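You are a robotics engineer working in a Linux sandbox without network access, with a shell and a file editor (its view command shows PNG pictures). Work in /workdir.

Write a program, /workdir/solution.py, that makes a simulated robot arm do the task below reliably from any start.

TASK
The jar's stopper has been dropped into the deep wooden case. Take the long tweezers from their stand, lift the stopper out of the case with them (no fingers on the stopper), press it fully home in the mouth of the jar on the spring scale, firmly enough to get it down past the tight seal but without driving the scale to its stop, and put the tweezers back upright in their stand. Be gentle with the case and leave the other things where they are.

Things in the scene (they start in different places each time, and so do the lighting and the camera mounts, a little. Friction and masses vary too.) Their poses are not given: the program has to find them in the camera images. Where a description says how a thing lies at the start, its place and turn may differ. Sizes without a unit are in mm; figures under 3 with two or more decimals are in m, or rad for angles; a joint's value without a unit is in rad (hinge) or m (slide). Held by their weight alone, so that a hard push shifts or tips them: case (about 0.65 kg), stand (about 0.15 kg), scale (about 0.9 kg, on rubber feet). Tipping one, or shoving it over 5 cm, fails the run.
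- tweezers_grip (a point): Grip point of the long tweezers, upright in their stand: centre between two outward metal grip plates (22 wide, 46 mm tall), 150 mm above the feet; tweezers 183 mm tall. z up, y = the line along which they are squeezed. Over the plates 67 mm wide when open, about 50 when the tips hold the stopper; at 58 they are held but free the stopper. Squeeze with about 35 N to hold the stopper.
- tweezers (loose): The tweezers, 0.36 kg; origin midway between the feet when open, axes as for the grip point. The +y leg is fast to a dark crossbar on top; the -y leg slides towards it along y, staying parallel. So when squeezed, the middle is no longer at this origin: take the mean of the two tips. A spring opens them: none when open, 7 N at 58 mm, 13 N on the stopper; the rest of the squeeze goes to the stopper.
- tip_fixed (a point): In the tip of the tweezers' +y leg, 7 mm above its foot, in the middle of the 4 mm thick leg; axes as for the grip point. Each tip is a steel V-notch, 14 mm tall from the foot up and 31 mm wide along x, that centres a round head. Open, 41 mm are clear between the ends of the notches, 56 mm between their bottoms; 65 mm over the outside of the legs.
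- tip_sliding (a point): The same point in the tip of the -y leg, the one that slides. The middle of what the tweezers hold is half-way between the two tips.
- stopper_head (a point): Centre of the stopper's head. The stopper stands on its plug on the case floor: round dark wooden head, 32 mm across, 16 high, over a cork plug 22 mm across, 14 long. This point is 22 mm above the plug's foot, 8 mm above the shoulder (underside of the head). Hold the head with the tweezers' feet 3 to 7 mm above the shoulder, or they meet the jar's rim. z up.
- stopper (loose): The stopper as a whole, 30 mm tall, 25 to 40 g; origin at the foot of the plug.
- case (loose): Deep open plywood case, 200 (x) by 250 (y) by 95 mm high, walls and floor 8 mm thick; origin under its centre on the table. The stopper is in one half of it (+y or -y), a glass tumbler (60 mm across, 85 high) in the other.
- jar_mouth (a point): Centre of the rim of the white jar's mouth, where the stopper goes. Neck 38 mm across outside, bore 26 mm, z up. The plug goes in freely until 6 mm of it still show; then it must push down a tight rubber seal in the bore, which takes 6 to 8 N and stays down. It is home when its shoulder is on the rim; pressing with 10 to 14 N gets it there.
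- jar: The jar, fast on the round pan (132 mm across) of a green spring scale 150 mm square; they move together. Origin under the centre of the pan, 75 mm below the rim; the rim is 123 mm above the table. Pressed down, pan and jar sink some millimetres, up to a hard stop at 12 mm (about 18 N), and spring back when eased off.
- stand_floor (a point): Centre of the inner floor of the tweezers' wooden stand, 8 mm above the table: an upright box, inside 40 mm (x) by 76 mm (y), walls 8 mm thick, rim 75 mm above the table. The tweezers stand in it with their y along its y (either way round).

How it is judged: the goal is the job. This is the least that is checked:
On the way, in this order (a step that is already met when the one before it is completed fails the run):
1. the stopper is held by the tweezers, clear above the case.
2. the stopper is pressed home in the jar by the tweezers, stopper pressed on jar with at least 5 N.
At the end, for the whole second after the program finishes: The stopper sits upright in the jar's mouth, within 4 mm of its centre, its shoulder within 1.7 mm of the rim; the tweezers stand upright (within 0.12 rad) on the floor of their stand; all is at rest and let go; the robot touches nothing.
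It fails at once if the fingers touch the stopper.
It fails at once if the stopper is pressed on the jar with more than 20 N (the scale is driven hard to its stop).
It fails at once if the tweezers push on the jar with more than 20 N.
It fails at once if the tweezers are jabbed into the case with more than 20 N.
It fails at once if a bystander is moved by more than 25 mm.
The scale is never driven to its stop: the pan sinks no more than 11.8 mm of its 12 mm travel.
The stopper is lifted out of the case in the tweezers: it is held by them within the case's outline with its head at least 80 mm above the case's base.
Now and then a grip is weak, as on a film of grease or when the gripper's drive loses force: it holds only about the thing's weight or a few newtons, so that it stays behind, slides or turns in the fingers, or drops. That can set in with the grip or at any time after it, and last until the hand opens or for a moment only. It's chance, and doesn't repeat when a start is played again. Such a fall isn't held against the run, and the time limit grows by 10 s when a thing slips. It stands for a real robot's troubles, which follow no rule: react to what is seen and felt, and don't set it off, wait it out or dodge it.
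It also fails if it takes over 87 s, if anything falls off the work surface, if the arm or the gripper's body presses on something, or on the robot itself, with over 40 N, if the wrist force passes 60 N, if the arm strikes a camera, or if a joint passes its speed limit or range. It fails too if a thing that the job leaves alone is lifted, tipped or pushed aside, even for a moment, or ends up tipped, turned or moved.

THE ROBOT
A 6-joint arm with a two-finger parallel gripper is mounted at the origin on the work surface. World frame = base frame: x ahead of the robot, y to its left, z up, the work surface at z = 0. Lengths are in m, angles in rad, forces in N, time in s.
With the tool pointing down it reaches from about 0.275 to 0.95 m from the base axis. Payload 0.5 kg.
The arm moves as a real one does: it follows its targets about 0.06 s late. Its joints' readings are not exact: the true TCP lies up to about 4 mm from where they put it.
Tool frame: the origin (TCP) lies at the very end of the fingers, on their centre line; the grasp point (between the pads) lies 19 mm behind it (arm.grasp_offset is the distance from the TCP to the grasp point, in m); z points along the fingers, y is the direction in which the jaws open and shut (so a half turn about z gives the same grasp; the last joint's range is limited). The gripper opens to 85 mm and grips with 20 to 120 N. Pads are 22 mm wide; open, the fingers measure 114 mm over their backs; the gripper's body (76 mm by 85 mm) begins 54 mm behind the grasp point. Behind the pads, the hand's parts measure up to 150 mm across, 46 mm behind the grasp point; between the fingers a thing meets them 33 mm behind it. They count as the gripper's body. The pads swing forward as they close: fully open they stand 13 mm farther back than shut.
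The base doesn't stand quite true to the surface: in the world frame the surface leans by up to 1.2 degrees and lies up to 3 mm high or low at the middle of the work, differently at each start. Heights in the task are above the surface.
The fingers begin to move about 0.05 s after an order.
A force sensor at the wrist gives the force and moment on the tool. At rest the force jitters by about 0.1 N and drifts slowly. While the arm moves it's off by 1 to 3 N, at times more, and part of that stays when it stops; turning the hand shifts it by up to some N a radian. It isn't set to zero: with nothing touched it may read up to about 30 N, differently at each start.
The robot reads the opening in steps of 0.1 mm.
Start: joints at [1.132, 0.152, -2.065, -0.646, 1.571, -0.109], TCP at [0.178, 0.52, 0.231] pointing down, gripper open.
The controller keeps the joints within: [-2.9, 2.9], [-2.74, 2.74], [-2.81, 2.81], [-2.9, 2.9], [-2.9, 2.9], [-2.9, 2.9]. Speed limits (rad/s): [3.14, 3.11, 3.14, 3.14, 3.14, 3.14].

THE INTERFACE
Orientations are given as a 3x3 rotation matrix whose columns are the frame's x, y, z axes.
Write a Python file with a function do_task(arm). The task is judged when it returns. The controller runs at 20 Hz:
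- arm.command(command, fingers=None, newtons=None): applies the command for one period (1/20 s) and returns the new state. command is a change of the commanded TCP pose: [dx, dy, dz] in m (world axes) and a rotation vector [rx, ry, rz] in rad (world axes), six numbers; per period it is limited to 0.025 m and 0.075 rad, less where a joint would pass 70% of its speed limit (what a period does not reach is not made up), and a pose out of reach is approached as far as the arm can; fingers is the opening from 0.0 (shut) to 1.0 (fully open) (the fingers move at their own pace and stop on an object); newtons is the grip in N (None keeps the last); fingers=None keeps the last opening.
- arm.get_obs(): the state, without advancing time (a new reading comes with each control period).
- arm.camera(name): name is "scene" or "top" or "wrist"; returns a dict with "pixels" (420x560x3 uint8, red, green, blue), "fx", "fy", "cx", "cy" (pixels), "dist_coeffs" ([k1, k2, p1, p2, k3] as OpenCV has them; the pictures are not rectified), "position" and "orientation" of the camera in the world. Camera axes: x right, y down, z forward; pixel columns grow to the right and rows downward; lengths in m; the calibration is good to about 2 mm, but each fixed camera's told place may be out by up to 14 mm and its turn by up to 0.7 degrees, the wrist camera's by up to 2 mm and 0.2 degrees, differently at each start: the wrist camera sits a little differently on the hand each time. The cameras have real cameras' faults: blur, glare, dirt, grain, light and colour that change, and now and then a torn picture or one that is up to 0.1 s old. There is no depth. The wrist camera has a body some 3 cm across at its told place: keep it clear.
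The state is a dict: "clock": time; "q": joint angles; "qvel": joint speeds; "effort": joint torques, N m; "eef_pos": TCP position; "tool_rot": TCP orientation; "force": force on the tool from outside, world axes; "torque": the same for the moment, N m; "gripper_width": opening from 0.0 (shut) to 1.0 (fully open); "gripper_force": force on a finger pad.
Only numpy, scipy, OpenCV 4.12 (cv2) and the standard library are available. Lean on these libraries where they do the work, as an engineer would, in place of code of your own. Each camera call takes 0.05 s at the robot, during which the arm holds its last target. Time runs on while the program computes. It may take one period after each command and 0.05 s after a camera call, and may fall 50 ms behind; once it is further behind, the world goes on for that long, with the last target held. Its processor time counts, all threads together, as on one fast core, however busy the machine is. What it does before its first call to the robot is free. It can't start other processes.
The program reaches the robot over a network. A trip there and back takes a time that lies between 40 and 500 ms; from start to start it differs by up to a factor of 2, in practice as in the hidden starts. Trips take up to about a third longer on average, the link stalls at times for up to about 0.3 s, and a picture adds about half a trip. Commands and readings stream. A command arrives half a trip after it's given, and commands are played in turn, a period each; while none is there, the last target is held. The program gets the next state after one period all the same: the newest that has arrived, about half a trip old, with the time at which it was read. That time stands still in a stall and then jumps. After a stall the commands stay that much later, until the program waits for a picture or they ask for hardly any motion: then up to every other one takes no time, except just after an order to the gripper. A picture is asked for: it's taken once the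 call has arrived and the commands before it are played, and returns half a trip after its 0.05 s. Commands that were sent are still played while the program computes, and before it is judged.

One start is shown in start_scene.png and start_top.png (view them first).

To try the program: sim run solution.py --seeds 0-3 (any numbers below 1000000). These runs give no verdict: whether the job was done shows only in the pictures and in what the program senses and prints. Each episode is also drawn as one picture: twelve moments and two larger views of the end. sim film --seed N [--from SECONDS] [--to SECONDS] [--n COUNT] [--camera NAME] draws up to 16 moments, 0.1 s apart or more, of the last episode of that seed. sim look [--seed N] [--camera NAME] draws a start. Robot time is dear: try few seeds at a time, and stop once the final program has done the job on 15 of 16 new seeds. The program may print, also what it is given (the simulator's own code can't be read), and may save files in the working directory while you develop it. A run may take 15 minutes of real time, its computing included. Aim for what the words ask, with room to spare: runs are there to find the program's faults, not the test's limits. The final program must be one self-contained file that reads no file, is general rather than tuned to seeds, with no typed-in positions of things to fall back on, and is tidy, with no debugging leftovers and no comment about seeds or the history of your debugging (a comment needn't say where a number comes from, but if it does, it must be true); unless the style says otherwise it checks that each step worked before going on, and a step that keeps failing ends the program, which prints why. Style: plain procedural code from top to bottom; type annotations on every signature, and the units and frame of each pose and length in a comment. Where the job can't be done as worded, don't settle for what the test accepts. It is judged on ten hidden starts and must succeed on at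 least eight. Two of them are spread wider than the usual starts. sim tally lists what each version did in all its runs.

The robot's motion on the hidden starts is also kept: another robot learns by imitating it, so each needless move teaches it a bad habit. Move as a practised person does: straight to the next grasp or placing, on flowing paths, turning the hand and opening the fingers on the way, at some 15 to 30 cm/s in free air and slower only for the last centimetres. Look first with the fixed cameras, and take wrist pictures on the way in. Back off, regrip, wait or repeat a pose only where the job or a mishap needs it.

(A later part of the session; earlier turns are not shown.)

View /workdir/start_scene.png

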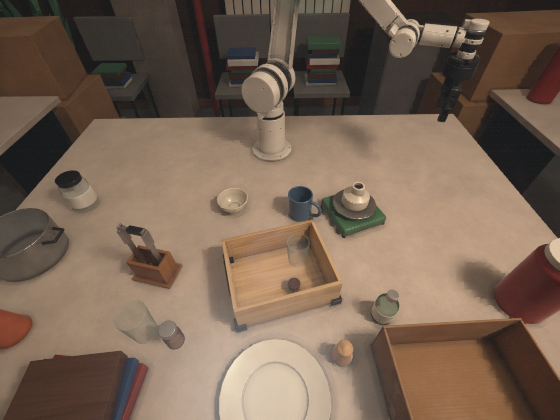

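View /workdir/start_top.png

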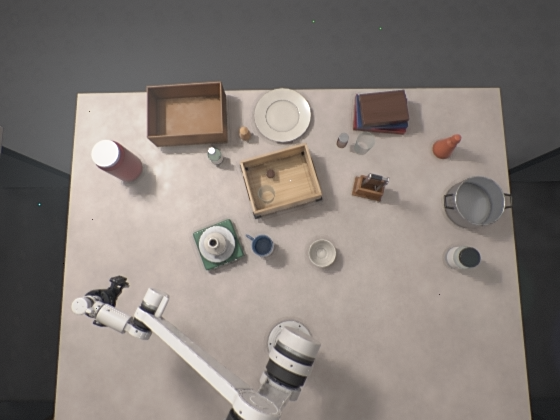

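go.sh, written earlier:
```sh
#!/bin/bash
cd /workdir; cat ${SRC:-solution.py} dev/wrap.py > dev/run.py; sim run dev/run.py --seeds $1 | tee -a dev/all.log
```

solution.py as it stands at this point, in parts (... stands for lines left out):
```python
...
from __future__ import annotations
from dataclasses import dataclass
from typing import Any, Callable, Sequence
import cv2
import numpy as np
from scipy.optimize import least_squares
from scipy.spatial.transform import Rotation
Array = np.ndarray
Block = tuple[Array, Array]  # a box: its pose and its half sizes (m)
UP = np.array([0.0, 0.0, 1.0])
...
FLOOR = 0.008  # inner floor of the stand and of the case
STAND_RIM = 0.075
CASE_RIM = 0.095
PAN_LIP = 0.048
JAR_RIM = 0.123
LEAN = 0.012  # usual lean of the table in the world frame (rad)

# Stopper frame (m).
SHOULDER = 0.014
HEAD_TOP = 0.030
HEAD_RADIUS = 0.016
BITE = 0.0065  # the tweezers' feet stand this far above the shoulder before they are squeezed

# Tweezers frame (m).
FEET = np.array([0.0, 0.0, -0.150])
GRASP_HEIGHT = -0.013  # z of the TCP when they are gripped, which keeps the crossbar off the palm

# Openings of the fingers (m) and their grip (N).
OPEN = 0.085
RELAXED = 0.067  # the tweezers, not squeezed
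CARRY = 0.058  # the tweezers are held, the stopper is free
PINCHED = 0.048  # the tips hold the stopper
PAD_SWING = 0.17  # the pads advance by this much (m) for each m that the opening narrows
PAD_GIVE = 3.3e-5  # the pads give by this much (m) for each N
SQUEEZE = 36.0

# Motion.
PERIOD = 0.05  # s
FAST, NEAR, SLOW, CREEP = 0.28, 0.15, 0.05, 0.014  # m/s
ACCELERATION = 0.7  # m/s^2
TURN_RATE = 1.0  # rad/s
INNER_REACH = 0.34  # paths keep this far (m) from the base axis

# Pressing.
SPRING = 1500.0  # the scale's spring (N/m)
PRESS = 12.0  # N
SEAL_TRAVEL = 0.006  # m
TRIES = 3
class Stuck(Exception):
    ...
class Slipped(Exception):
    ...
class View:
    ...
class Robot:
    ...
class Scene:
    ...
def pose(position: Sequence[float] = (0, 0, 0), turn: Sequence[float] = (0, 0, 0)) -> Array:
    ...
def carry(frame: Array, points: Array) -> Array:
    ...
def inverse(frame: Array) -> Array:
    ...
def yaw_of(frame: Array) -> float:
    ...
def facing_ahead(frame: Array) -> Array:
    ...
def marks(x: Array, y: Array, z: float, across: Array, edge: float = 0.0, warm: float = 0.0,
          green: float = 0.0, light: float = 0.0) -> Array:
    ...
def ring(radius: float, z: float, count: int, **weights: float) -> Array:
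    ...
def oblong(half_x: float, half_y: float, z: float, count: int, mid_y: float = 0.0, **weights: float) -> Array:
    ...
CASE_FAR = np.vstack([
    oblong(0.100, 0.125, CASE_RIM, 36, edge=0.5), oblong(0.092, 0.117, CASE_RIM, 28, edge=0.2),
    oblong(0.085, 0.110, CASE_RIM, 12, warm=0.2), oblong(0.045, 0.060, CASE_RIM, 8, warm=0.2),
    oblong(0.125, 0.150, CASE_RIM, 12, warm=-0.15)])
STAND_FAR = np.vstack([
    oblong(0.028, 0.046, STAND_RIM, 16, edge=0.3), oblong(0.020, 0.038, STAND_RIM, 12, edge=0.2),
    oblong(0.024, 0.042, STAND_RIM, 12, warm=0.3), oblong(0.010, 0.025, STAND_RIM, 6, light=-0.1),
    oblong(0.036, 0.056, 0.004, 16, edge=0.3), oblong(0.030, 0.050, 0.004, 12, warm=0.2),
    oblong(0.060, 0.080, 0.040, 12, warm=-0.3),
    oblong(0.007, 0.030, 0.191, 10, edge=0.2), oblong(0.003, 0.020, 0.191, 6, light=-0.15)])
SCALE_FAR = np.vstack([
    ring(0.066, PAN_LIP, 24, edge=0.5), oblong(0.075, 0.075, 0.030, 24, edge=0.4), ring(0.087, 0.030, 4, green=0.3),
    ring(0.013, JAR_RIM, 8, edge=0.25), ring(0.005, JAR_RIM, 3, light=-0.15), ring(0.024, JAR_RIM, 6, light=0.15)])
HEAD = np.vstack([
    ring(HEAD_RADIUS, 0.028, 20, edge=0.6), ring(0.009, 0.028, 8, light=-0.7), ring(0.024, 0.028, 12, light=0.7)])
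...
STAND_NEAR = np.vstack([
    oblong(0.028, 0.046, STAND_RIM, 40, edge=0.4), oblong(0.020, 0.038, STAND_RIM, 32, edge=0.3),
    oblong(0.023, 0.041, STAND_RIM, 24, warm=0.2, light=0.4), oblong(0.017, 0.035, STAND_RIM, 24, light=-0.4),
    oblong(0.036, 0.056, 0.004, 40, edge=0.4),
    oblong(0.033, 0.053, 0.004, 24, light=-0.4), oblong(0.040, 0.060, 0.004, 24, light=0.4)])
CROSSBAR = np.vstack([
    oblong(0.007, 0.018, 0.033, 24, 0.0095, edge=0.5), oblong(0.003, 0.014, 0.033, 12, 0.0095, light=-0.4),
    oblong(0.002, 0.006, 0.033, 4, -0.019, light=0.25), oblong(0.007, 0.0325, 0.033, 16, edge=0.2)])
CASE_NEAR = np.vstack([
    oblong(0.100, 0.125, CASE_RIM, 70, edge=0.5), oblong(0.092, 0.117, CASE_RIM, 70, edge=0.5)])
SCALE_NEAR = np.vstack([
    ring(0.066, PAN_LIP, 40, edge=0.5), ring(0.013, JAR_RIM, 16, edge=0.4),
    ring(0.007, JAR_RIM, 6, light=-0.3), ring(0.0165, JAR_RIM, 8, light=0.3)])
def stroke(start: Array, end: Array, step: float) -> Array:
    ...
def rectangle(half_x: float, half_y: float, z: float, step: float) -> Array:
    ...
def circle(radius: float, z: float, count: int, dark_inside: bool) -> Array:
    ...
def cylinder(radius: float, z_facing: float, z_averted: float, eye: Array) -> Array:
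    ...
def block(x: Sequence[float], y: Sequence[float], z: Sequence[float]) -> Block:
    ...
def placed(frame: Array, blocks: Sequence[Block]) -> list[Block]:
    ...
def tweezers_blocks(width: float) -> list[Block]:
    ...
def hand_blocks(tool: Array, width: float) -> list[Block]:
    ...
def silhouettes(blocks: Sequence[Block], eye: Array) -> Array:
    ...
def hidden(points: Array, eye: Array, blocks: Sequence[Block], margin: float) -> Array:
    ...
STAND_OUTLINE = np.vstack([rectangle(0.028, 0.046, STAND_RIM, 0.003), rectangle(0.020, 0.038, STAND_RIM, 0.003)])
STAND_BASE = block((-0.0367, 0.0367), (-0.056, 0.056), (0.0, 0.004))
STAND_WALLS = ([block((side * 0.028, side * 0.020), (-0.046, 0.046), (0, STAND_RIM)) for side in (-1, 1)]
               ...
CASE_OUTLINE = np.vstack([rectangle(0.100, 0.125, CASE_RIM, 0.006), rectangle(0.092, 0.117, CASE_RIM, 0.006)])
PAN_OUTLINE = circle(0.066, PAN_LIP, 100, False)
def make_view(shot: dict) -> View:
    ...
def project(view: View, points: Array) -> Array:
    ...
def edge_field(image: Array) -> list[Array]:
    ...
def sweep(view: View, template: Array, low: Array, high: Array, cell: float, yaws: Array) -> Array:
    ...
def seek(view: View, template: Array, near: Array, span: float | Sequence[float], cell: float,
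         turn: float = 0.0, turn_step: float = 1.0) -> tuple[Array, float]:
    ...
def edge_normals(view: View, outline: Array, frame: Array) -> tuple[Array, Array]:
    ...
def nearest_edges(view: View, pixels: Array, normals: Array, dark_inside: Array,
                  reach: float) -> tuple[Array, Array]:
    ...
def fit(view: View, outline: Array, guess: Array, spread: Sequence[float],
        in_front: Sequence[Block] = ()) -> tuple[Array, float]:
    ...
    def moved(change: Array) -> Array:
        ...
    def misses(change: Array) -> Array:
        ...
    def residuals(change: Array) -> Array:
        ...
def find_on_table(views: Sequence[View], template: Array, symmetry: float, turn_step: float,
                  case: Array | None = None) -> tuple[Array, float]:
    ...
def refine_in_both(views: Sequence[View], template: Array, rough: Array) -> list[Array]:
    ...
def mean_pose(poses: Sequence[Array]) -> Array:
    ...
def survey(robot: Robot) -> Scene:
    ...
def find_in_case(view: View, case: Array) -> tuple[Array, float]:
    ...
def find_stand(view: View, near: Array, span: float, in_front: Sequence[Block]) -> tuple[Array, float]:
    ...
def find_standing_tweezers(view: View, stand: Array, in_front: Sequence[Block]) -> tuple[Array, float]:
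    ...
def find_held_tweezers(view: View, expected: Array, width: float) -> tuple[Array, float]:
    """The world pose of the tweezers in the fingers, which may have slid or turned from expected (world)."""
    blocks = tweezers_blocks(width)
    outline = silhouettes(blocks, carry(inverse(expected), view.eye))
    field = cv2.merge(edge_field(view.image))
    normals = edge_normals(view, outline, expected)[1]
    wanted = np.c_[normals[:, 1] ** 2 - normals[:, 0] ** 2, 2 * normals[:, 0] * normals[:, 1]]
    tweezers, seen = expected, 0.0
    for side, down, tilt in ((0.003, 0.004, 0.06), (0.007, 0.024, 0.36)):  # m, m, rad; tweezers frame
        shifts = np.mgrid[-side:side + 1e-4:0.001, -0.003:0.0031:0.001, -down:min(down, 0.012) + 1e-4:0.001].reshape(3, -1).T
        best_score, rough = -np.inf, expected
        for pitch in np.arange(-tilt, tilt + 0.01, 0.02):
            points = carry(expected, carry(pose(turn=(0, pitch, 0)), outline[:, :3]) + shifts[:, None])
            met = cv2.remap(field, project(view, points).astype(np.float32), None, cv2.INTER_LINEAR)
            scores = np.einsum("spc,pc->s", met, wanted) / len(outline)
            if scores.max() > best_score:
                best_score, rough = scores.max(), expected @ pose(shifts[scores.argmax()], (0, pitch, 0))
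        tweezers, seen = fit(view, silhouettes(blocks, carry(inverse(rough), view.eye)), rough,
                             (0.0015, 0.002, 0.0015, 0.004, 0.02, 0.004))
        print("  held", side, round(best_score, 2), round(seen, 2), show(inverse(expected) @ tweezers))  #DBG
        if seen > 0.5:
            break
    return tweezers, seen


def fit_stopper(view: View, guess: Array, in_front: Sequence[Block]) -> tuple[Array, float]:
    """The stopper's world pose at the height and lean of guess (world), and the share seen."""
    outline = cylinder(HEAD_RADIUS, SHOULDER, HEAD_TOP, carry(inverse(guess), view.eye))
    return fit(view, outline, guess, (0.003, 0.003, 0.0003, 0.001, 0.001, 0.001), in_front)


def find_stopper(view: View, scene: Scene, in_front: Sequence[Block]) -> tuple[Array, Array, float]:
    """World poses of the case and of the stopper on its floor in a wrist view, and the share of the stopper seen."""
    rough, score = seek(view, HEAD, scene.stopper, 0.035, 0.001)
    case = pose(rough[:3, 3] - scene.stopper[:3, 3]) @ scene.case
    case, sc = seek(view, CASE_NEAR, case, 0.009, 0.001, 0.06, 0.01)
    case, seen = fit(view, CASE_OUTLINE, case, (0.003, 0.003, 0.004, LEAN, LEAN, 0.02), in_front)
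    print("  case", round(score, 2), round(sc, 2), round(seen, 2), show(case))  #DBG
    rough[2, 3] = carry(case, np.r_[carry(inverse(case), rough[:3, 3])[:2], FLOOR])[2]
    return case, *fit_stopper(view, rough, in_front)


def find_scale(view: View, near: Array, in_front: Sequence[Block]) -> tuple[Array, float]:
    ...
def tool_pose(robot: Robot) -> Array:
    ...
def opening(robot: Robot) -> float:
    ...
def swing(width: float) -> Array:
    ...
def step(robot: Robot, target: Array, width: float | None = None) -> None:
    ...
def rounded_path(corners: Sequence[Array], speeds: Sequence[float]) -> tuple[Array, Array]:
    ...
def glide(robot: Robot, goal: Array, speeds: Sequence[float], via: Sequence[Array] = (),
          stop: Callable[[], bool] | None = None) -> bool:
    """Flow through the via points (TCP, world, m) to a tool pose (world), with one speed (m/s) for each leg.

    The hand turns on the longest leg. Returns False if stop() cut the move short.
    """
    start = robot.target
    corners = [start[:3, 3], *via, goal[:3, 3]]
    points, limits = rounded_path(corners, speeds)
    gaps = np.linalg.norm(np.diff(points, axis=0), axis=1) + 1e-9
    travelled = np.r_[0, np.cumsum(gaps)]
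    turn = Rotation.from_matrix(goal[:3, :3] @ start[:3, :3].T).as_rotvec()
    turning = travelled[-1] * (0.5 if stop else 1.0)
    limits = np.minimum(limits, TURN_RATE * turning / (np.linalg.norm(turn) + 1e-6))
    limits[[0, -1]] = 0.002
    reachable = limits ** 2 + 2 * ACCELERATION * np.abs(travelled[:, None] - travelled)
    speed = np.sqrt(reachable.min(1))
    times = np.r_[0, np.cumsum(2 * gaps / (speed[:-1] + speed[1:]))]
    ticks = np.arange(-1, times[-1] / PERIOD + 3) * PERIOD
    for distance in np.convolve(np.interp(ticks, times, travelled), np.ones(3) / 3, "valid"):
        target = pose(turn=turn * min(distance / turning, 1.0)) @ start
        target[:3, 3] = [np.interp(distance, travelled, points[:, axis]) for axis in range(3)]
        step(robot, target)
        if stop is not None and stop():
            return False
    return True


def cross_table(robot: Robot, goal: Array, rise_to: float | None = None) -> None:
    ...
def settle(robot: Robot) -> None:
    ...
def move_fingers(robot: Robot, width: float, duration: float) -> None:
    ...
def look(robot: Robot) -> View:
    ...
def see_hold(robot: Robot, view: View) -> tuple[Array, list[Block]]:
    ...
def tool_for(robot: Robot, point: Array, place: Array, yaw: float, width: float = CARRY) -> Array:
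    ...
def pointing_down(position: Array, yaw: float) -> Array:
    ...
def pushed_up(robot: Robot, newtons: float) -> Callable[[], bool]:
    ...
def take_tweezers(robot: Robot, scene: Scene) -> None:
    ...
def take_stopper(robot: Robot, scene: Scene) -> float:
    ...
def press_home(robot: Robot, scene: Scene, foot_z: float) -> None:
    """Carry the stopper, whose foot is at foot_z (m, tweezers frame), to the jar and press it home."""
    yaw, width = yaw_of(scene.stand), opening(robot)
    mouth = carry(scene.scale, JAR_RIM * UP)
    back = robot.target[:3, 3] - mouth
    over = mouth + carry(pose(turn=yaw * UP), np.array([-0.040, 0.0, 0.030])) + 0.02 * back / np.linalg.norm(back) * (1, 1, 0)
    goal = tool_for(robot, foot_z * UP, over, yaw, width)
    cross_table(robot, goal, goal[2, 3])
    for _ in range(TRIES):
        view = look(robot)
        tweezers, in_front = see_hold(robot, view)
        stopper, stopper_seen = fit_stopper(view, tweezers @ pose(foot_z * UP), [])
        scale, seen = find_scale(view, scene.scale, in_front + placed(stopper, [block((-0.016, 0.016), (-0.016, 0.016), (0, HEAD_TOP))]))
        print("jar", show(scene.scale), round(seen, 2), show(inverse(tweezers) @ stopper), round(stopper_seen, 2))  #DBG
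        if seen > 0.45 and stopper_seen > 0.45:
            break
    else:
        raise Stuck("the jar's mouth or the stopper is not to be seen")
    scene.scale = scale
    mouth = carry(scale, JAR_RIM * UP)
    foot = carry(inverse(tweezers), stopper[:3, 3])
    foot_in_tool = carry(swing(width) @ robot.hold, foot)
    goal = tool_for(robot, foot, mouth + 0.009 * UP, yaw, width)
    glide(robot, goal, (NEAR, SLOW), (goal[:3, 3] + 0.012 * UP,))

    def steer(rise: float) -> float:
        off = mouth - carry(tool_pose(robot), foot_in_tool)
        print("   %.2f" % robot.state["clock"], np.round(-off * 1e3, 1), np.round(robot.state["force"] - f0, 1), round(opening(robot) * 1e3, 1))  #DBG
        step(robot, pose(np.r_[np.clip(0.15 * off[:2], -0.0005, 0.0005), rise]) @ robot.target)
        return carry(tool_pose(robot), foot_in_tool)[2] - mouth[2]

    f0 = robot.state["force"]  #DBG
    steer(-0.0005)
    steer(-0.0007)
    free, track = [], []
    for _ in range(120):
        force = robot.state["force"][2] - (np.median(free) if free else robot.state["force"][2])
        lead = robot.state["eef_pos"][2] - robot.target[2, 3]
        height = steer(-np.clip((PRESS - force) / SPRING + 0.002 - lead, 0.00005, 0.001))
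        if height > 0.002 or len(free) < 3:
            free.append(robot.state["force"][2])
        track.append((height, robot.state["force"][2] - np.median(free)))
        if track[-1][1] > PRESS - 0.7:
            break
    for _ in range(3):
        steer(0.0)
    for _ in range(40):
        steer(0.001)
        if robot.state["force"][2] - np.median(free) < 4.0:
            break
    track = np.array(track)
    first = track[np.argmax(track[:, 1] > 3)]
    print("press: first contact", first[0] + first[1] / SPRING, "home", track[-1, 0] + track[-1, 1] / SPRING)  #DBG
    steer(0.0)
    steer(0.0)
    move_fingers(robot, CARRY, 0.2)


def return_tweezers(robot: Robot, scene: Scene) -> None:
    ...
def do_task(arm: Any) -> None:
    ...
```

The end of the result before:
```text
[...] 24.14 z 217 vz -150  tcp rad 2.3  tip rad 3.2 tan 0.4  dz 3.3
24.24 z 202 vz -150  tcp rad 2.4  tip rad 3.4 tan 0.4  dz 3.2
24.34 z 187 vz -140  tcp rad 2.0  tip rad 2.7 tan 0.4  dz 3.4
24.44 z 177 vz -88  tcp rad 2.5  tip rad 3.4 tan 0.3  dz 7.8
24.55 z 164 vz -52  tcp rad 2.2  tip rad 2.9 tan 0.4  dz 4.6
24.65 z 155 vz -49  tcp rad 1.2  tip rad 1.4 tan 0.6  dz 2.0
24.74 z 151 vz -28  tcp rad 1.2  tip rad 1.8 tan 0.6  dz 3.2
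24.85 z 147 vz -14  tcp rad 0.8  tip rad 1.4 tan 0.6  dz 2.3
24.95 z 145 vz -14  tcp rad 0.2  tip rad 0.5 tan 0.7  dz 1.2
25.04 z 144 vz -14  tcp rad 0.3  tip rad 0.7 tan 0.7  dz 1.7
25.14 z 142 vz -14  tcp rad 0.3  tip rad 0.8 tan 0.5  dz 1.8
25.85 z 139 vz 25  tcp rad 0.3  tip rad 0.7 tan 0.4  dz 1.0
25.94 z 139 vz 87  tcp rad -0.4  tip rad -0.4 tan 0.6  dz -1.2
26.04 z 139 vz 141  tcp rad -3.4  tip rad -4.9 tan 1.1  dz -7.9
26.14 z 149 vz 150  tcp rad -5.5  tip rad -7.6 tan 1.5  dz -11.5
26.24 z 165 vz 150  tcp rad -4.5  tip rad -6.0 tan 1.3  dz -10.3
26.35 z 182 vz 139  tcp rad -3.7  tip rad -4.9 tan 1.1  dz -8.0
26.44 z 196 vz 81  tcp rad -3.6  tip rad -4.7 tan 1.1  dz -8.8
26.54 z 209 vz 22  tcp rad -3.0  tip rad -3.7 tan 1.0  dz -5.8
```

```bash
cd /workdir; python3 - <<'E'
s=open('solution.py').read()
def rep(a,b):
    global s
    assert s.count(a)==1,(s.count(a),a)
    s=s.replace(a,b)
rep('''    outline = cylinder(HEAD_RADIUS, SHOULDER, HEAD_TOP, carry(inverse(guess), view.eye))
    return fit(view, outline, guess, (0.003, 0.003, 0.0003, 0.001, 0.001, 0.001), in_front)
''','''    outline = cylinder(HEAD_RADIUS, SHOULDER + BEVEL, HEAD_TOP - BEVEL, carry(inverse(guess), view.eye))
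    return fit(view, outline, guess, (*spread, 0.0003, 0.001, 0.001, 0.001), in_front)
''')
rep("def fit_stopper(view: View, guess: Array, in_front","def fit_stopper(view: View, guess: Array, spread: Sequence[float], in_front")
rep("fit_stopper(view, rough, in_front)","fit_stopper(view, rough, (0.003, 0.003), in_front)")
rep("fit_stopper(view, tweezers @ pose(foot_z * UP), [])","fit_stopper(view, tweezers @ pose(foot_z * UP), (0.002, 0.0005), in_front)")
rep("HEAD_RADIUS = 0.016\n","HEAD_RADIUS = 0.0157  # as seen: the head is faceted\nBEVEL = 0.002\n")
a=s.index("    tweezers, seen = expected, 0.0\n");b=s.index("def fit_stopper")
s=s[:a]+'''    score, rough = 0.0, expected
    for side, down, tilt in ((0.0, 0.004, 0.06), (0.004, 0.028, 0.40)):  # m, m, rad; tweezers frame
        shifts = np.mgrid[-side:side + 1e-4:0.004, -0.003:0.0031:0.001,
                          -down:min(down, 0.012) + 1e-4:0.001].reshape(3, -1).T
        for pitch in np.arange(-tilt, tilt + 0.01, 0.02):
            points = carry(expected, carry(pose(turn=(0, pitch, 0)), outline[:, :3]) + shifts[:, None])
            met = cv2.remap(field, project(view, points).astype(np.float32), None, cv2.INTER_LINEAR)
            scores = np.einsum("spc,pc->s", met, wanted) / len(outline)
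            if scores.max() > score:
                score, rough = float(scores.max()), expected @ pose(shifts[scores.argmax()], (0, pitch, 0))
        if score > 0.38:
            break
    tweezers, seen = fit(view, silhouettes(blocks, carry(inverse(rough), view.eye)), rough,
                         (0.0015, 0.002, 0.0015, 0.004, 0.02, 0.004))
    print("  held", side, round(score, 2), round(seen, 2), show(inverse(expected) @ tweezers))  #DBG
    return tweezers, seen


'''+s[b:]
rep("    outline = silhouettes(blocks, carry(inverse(expected), view.eye))\n","    outline = silhouettes(blocks, carry(inverse(expected), view.eye))[::2]\n")
rep('''    for distance in np.convolve(np.interp(ticks, times, travelled), np.ones(3) / 3, "valid"):
        target = pose(turn=turn * min(distance / turning, 1.0)) @ start
        target[:3, 3] = [np.interp(distance, travelled, points[:, axis]) for axis in range(3)]
''','''    distances = np.convolve(np.interp(ticks, times, travelled), np.ones(3) / 3, "valid")
    places = np.column_stack([np.interp(distances, travelled, points[:, axis]) for axis in range(3)])
    climb = np.diff(places[:, 2], append=places[-1, 2]) / PERIOD
    outward = places * (1, 1, 0) / np.hypot(places[:, :1], places[:, 1:2])
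    for distance, place in zip(distances, places + outward * DRAG * np.tanh(climb[:, None] / 0.08)):
        target = pose(turn=turn * min(distance / turning, 1.0)) @ start
        target[:3, 3] = place
''')
rep("INNER_REACH =","DRAG = 0.0035  # joint friction pulls a rising hand inwards, and a sinking one outwards, by about this (m)\nINNER_REACH =")
rep('''        print("   %.2f"''','''        0 and print("   %.2f"''')
open('solution.py','w').write(s)
rep('''    free, track = [], []
''','''    while steer(-0.0007) > 0.0005: pass
    for _ in range(8): steer(0.0)
    home_t = robot.target.copy(); res = []
    for d in ((1,0,0),(-1,0,0),(0,1,0),(0,-1,0)):
        d = carry(pose(turn=yaw * UP), np.array(d, float)); tr = []
        for _ in range(60):
            step(robot, pose(d * 0.0002) @ robot.target)
            tr.append(((carry(tool_pose(robot), foot_in_tool) - mouth) @ d * 1e3, -(robot.state["force"] - f0) @ d))
            if tr[-1][1] > 1.5 and _ > 5: break
        tr = np.array(tr); res.append(tr[-1, 0])
        print("WALL", np.round(d, 1), np.round(tr[-5:].ravel(), 1), round(carry(tool_pose(robot), foot_in_tool)[2] - mouth[2], 4))
        glide(robot, home_t, (0.02,))
    print("CENTRE x %.2f y %.2f  half gaps %.2f %.2f" % ((res[0]-res[1])/2, (res[2]-res[3])/2, (res[0]+res[1])/2, (res[2]+res[3])/2))
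    free, track = [f0[2]] * 5, []
''')
rep("    while steer(-0.0007) > 0.0005: pass","    while steer(-0.0007) > -0.001: pass")
open('dev/bore.py','w').write(s)
E
SRC=dev/bore.py dev/go.sh 6-9
```

```text
seed 6: ran (31.57 s, 0.42 s of it while the program computed)
  peaks (forces smoothed over 0.04 s; joint_speed as a share of its limit): {'wrist_N': 10.22, 'joint_speed': 0.19}
  printed:
    survey 0.727243185043335 1.0105326175689697 1.2888801097869873 0.5189799666404724
      ways [0.61, 0.47]
    stand [462.5 325.5   0. ][ 0.     0.    -0.105] [466.2 324.5   5. ][ 0.003 -0.004 -0.133] 0.9 [  1.9   0.7 158.2][-0.005  0.011 -0.017] 0.61
      held 0.0 0.45 0.58 [ 1.1 -0.4  0.7][0.003 0.012 0.   ]
      case 0.37 0.56 0.99 [514.   68.    4.5][-0.     0.007 -0.227]
    stopper [493.6 148.2  13. ][ 0.     0.    -0.254] [487.1 146.7  12.7][-0.     0.    -0.254] 0.67
    pinch 0.04778114754098361 37.33755111694336 [0.  0.6 0.3][-0.001  0.     0.002]
      held 0.0 0.61 0.64 [ 0.5 -0.1  1. ][0.002 0.013 0.   ]
      scale 1.13 1.0 0.92 [ 497.6 -272.8    3.2][0.    0.    0.292] [ 498.4 -272.6    3.2][0.    0.    0.292]
    jar [ 497.1 -275.4    4.7][0.    0.    0.292] 0.92 [   2.     0.  -168.5][-0.  0.  0.] 1.0
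    WALL [ 1.  -0.1  0. ] [1.1 0.2 1.4 0.9 1.6 1.  1.8 1.3 2.  1.6] -0.0056
    WALL [-1.   0.1  0. ] [1.6 0.1 1.9 0.6 2.1 1.  2.2 1.3 2.3 1.6] -0.0046
    WALL [0.1 1.  0. ] [2.5 0.2 2.6 0.7 2.7 1.  2.8 1.3 2.9 2. ] -0.0049
    WALL [-0.1 -1.   0. ] [-0.5  0.1  0.1  0.1  0.7 -0.   1.1  0.7  1.3  1.6] -0.0051
    CENTRE x -0.17 y 0.82  half gaps 2.15 2.12
    press: first contact -0.007121475525729109 home -0.016071317533821395
      held 0.0 0.59 0.58 [-0.3  0.1 -0.6][-0.001 -0.002  0.001]
    stand again [466.2 324.4   5.2][ 0.003 -0.004 -0.132] 0.94
    placed at [-0.0002  0.0008  0.0018]
      ways [0.53, 0.43]
    end [466.4 324.4   6.8][-0.003 -0.001 -0.132] 0.87 [  2.9   0.  159.2][ 0.002  0.006 -0.046] 0.53
    LOG /workdir/dev/data/r_219603862.pkl clock 29.9583
seed 7: ran (38.61 s, 0.72 s of it while the program computed)
  peaks (forces smoothed over 0.04 s; joint_speed as a share of its limit): {'wrist_N': 8.88, 'joint_speed': 0.22}
  printed:
    survey 0.8446440696716309 1.0574204921722412 1.097522497177124 0.554077684879303
      ways [0.59, 0.43]
    stand [ 612. -302.    0.][0.    0.    0.299] [ 613.8 -308.3   -0.3][ 0.004 -0.011  0.265] 0.97 [ -0.2   0.4 158. ][ 0.     0.012 -0.068] 0.59
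      held 0.004 0.4 0.44 [3.8 0.4 1.1][-0.     0.003  0.002]
      case 0.53 0.48 0.97 [493.5 105.2   3.8][-0.004 -0.004 -0.068]
    stopper [536.8 163.9   7.7][ 0.     0.    -0.075] [540.7 166.   11.7][ 0.     0.    -0.075] 0.77
    pinch 0.04853360655737705 37.2184333903715 [-0.1 -0.4  0.3][-0.001  0.001 -0.   ]
      held 0.0 0.5 0.48 [-0.7  0.1 -0.9][0.    0.001 0.001]
      scale 1.05 1.0 1.0 [483.1 399.9   8.9][0.    0.    1.459] [482.  398.7   8.9][ 0.    -0.     1.459]
    jar [481.2 403.3   3.7][0.    0.    1.459] 1.0 [   0.1   -0.  -168.6][ 0. -0.  0.] 0.83
    WALL [1.  0.3 0. ] [3.2 1.  3.5 1.  3.7 1.1 3.8 1.4 4.  1.6] -0.0035
    WALL [-1.  -0.3  0. ] [10.2  0.3 10.4  0.4 10.6  0.2 10.8  0.2 11.   0.3] -0.0033
    WALL [-0.3  1.   0. ] [3.1 0.7 3.3 1.1 3.5 1.4 3.7 1.5 3.9 1.7] -0.0035
    WALL [ 0.3 -1.   0. ] [11.   0.7 11.2  0.8 11.4  0.8 11.6  0.7 11.8  0.5] -0.0034
    CENTRE x -3.52 y -3.93  half gaps 7.51 7.85
    press: first contact -0.009622965264398875 home -0.016185398434755263
      held 0.0 0.43 0.46 [ 0.2 -0.   0.3][0.002 0.001 0.002]
    stand again [ 613.6 -308.4    0.2][ 0.002 -0.01   0.267] 0.88
    placed at [0.0002 0.0006 0.0002]
      ways [0.63, 0.43]
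    end [ 614.  -308.1    0.5][-0.001 -0.011  0.265] 0.97 [  1.6  -3.7 158. ][0.008 0.009 0.031] 0.63
    LOG /workdir/dev/data/r_219616946.pkl clock 37.075
seed 8: ran (32.19 s, 0.4 s of it while the program computed)
  peaks (forces smoothed over 0.04 s; joint_speed as a share of its limit): {'wrist_N': 9.51, 'joint_speed': 0.24}
  printed:
    survey 0.7319700717926025 1.018133282661438 1.0396908521652222 0.7956998348236084
      ways [0.81, 0.35]
    stand [489. 284.   0.][ 0.     0.    -0.105] [477.2 292.2   0.4][ 0.    -0.003 -0.105] 0.91 [  1.1   0.7 157.8][-0.007  0.007  0.006] 0.81
      held 0.0 0.44 0.73 [1.7 1.2 1.3][ 0.001  0.016 -0.   ]
      case 0.92 0.6 0.9 [461.5  64.2   1.1][-0.006  0.003  0.185]
    stopper [451.5  96.7   8.4][0.    0.    0.194] [456.6  93.8   8.9][-0.    -0.     0.194] 1.0
    pinch 0.04778114754098361 37.236328125 [-0.1  0.4  0.3][-0.001  0.     0.001]
      held 0.0 0.64 0.74 [ 0.1  0.  -0.2][-0.     0.005  0.   ]
      scale 1.17 1.0 1.0 [ 325.4 -276.6    3.3][0.    0.    1.339] [ 326.  -276.1    3.3][0.    0.    1.339]
    jar [ 327.7 -275.7    0.9][0.    0.    1.339] 1.0 [   1.4    0.1 -168.5][-0.  0.  0.] 1.0
    WALL [ 1.  -0.1  0. ] [3.9 0.7 4.  0.8 4.2 1.2 4.3 1.4 4.5 1.5] -0.0037
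    WALL [-1.   0.1  0. ] [3.  0.9 3.2 1.2 3.3 1.4 3.5 1.5 3.7 1.9] -0.0031
    WALL [0.1 1.  0. ] [4.1 0.6 4.2 0.8 4.3 1.1 4.5 1.3 4.7 1.7] -0.0027
    WALL [-0.1 -1.   0. ] [2.  0.6 2.2 1.  2.3 1.4 2.6 1.2 3.  1.6] -0.0037
    CENTRE x 0.42 y 0.85  half gaps 4.07 3.81
    press: first contact -0.008330255293203356 home -0.01455403456718219
      held 0.0 0.57 0.71 [ 0.6 -0.1  1. ][ 0.001  0.    -0.   ]
    stand again [477.7 291.9   1.7][-0.007 -0.006 -0.102] 0.9
    placed at [0.0005 0.0004 0.001 ]
      ways [0.66, 0.37]
    end [477.7 291.8   1.5][-0.004 -0.006 -0.101] 0.92 [  2.9   3.  158.3][0.002 0.009 0.011] 0.66
    LOG /workdir/dev/data/r_219604677.pkl clock 30.55
seed 9: ran (30.61 s, 0.37 s of it while the program computed)
  peaks (forces smoothed over 0.04 s; joint_speed as a share of its limit): {'wrist_N': 9.07, 'joint_speed': 0.22}
  printed:
    survey 0.7389580011367798 0.9762762784957886 1.1713552474975586 0.7814228534698486
      ways [0.78, 0.32]
    stand [380. 337.   0.][0.    0.    0.314] [378.  331.7  -0.2][-0.008 -0.003  0.337] 0.92 [  1.3  -0.3 157.6][ 0.002  0.014 -0.008] 0.78
      held 0.0 0.46 0.71 [ 1.2 -0.3  0.6][ 0.003  0.004 -0.   ]
      case 0.61 0.58 0.9 [475.3 -96.5   2. ][-0.011  0.007  0.202]
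    stopper [440.4 -41.5   7.8][0.    0.    0.209] [438.8 -45.7   9.6][0.    0.    0.209] 0.75
    pinch 0.04778114754098361 37.272990345954895 [ 0.4 -0.4 -0. ][0.    0.001 0.   ]
      held 0.0 0.62 0.71 [ 0.5 -0.1  0.5][0.001 0.011 0.001]
      scale 1.08 1.0 1.0 [ 455.1 -375.5    4.8][-0.    -0.     1.234] [ 456.2 -374.3    4.8][-0.     0.     1.234]
    jar [ 453.8 -376.5    1.6][0.    0.    1.234] 1.0 [   1.5    0.  -168.8][-0.  0.  0.] 1.0
    WALL [0.9 0.3 0. ] [3.3 0.6 3.5 0.8 3.7 1.1 3.8 1.4 4.  1.8] -0.0029
    WALL [-0.9 -0.3  0. ] [2.3 0.7 2.4 0.8 2.5 1.1 2.7 1.4 2.8 1.6] -0.0026
    WALL [-0.3  0.9  0. ] [1.6 0.4 1.8 0.5 2.2 0.9 2.5 1.4 2.6 1.9] -0.0033
    WALL [ 0.3 -0.9  0. ] [2.8 0.6 2.9 0.9 3.  1.2 3.1 1.4 3.2 1.8] -0.0031
    CENTRE x 0.59 y -0.29  half gaps 3.41 2.90
    press: first contact -0.006793044521755089 home -0.013810078470695868
      held 0.0 0.64 0.75 [-0.2 -0.1  0.1][ 0.    -0.002 -0.   ]
    stand again [378.1 331.6  -0.3][-0.009 -0.002  0.338] 0.88
    placed at [-0.      0.0011  0.0014]
      ways [0.65, 0.44]
    end [378.2 331.5  -0.1][-0.008 -0.007  0.336] 0.95 [  3.6   1.8 158.5][-0.001  0.015  0.008] 0.65
    LOG /workdir/dev/data/r_219601984.pkl clock 29.0333
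seed 6 drawn, picture: /workdir/pics/film_28_6.png
seed 7 drawn, picture: /workdir/pics/film_28_7.png
seed 8 drawn, picture: /workdir/pics/film_28_8.png
seed 9 drawn, picture: /workdir/pics/film_28_9.png
4 run
```

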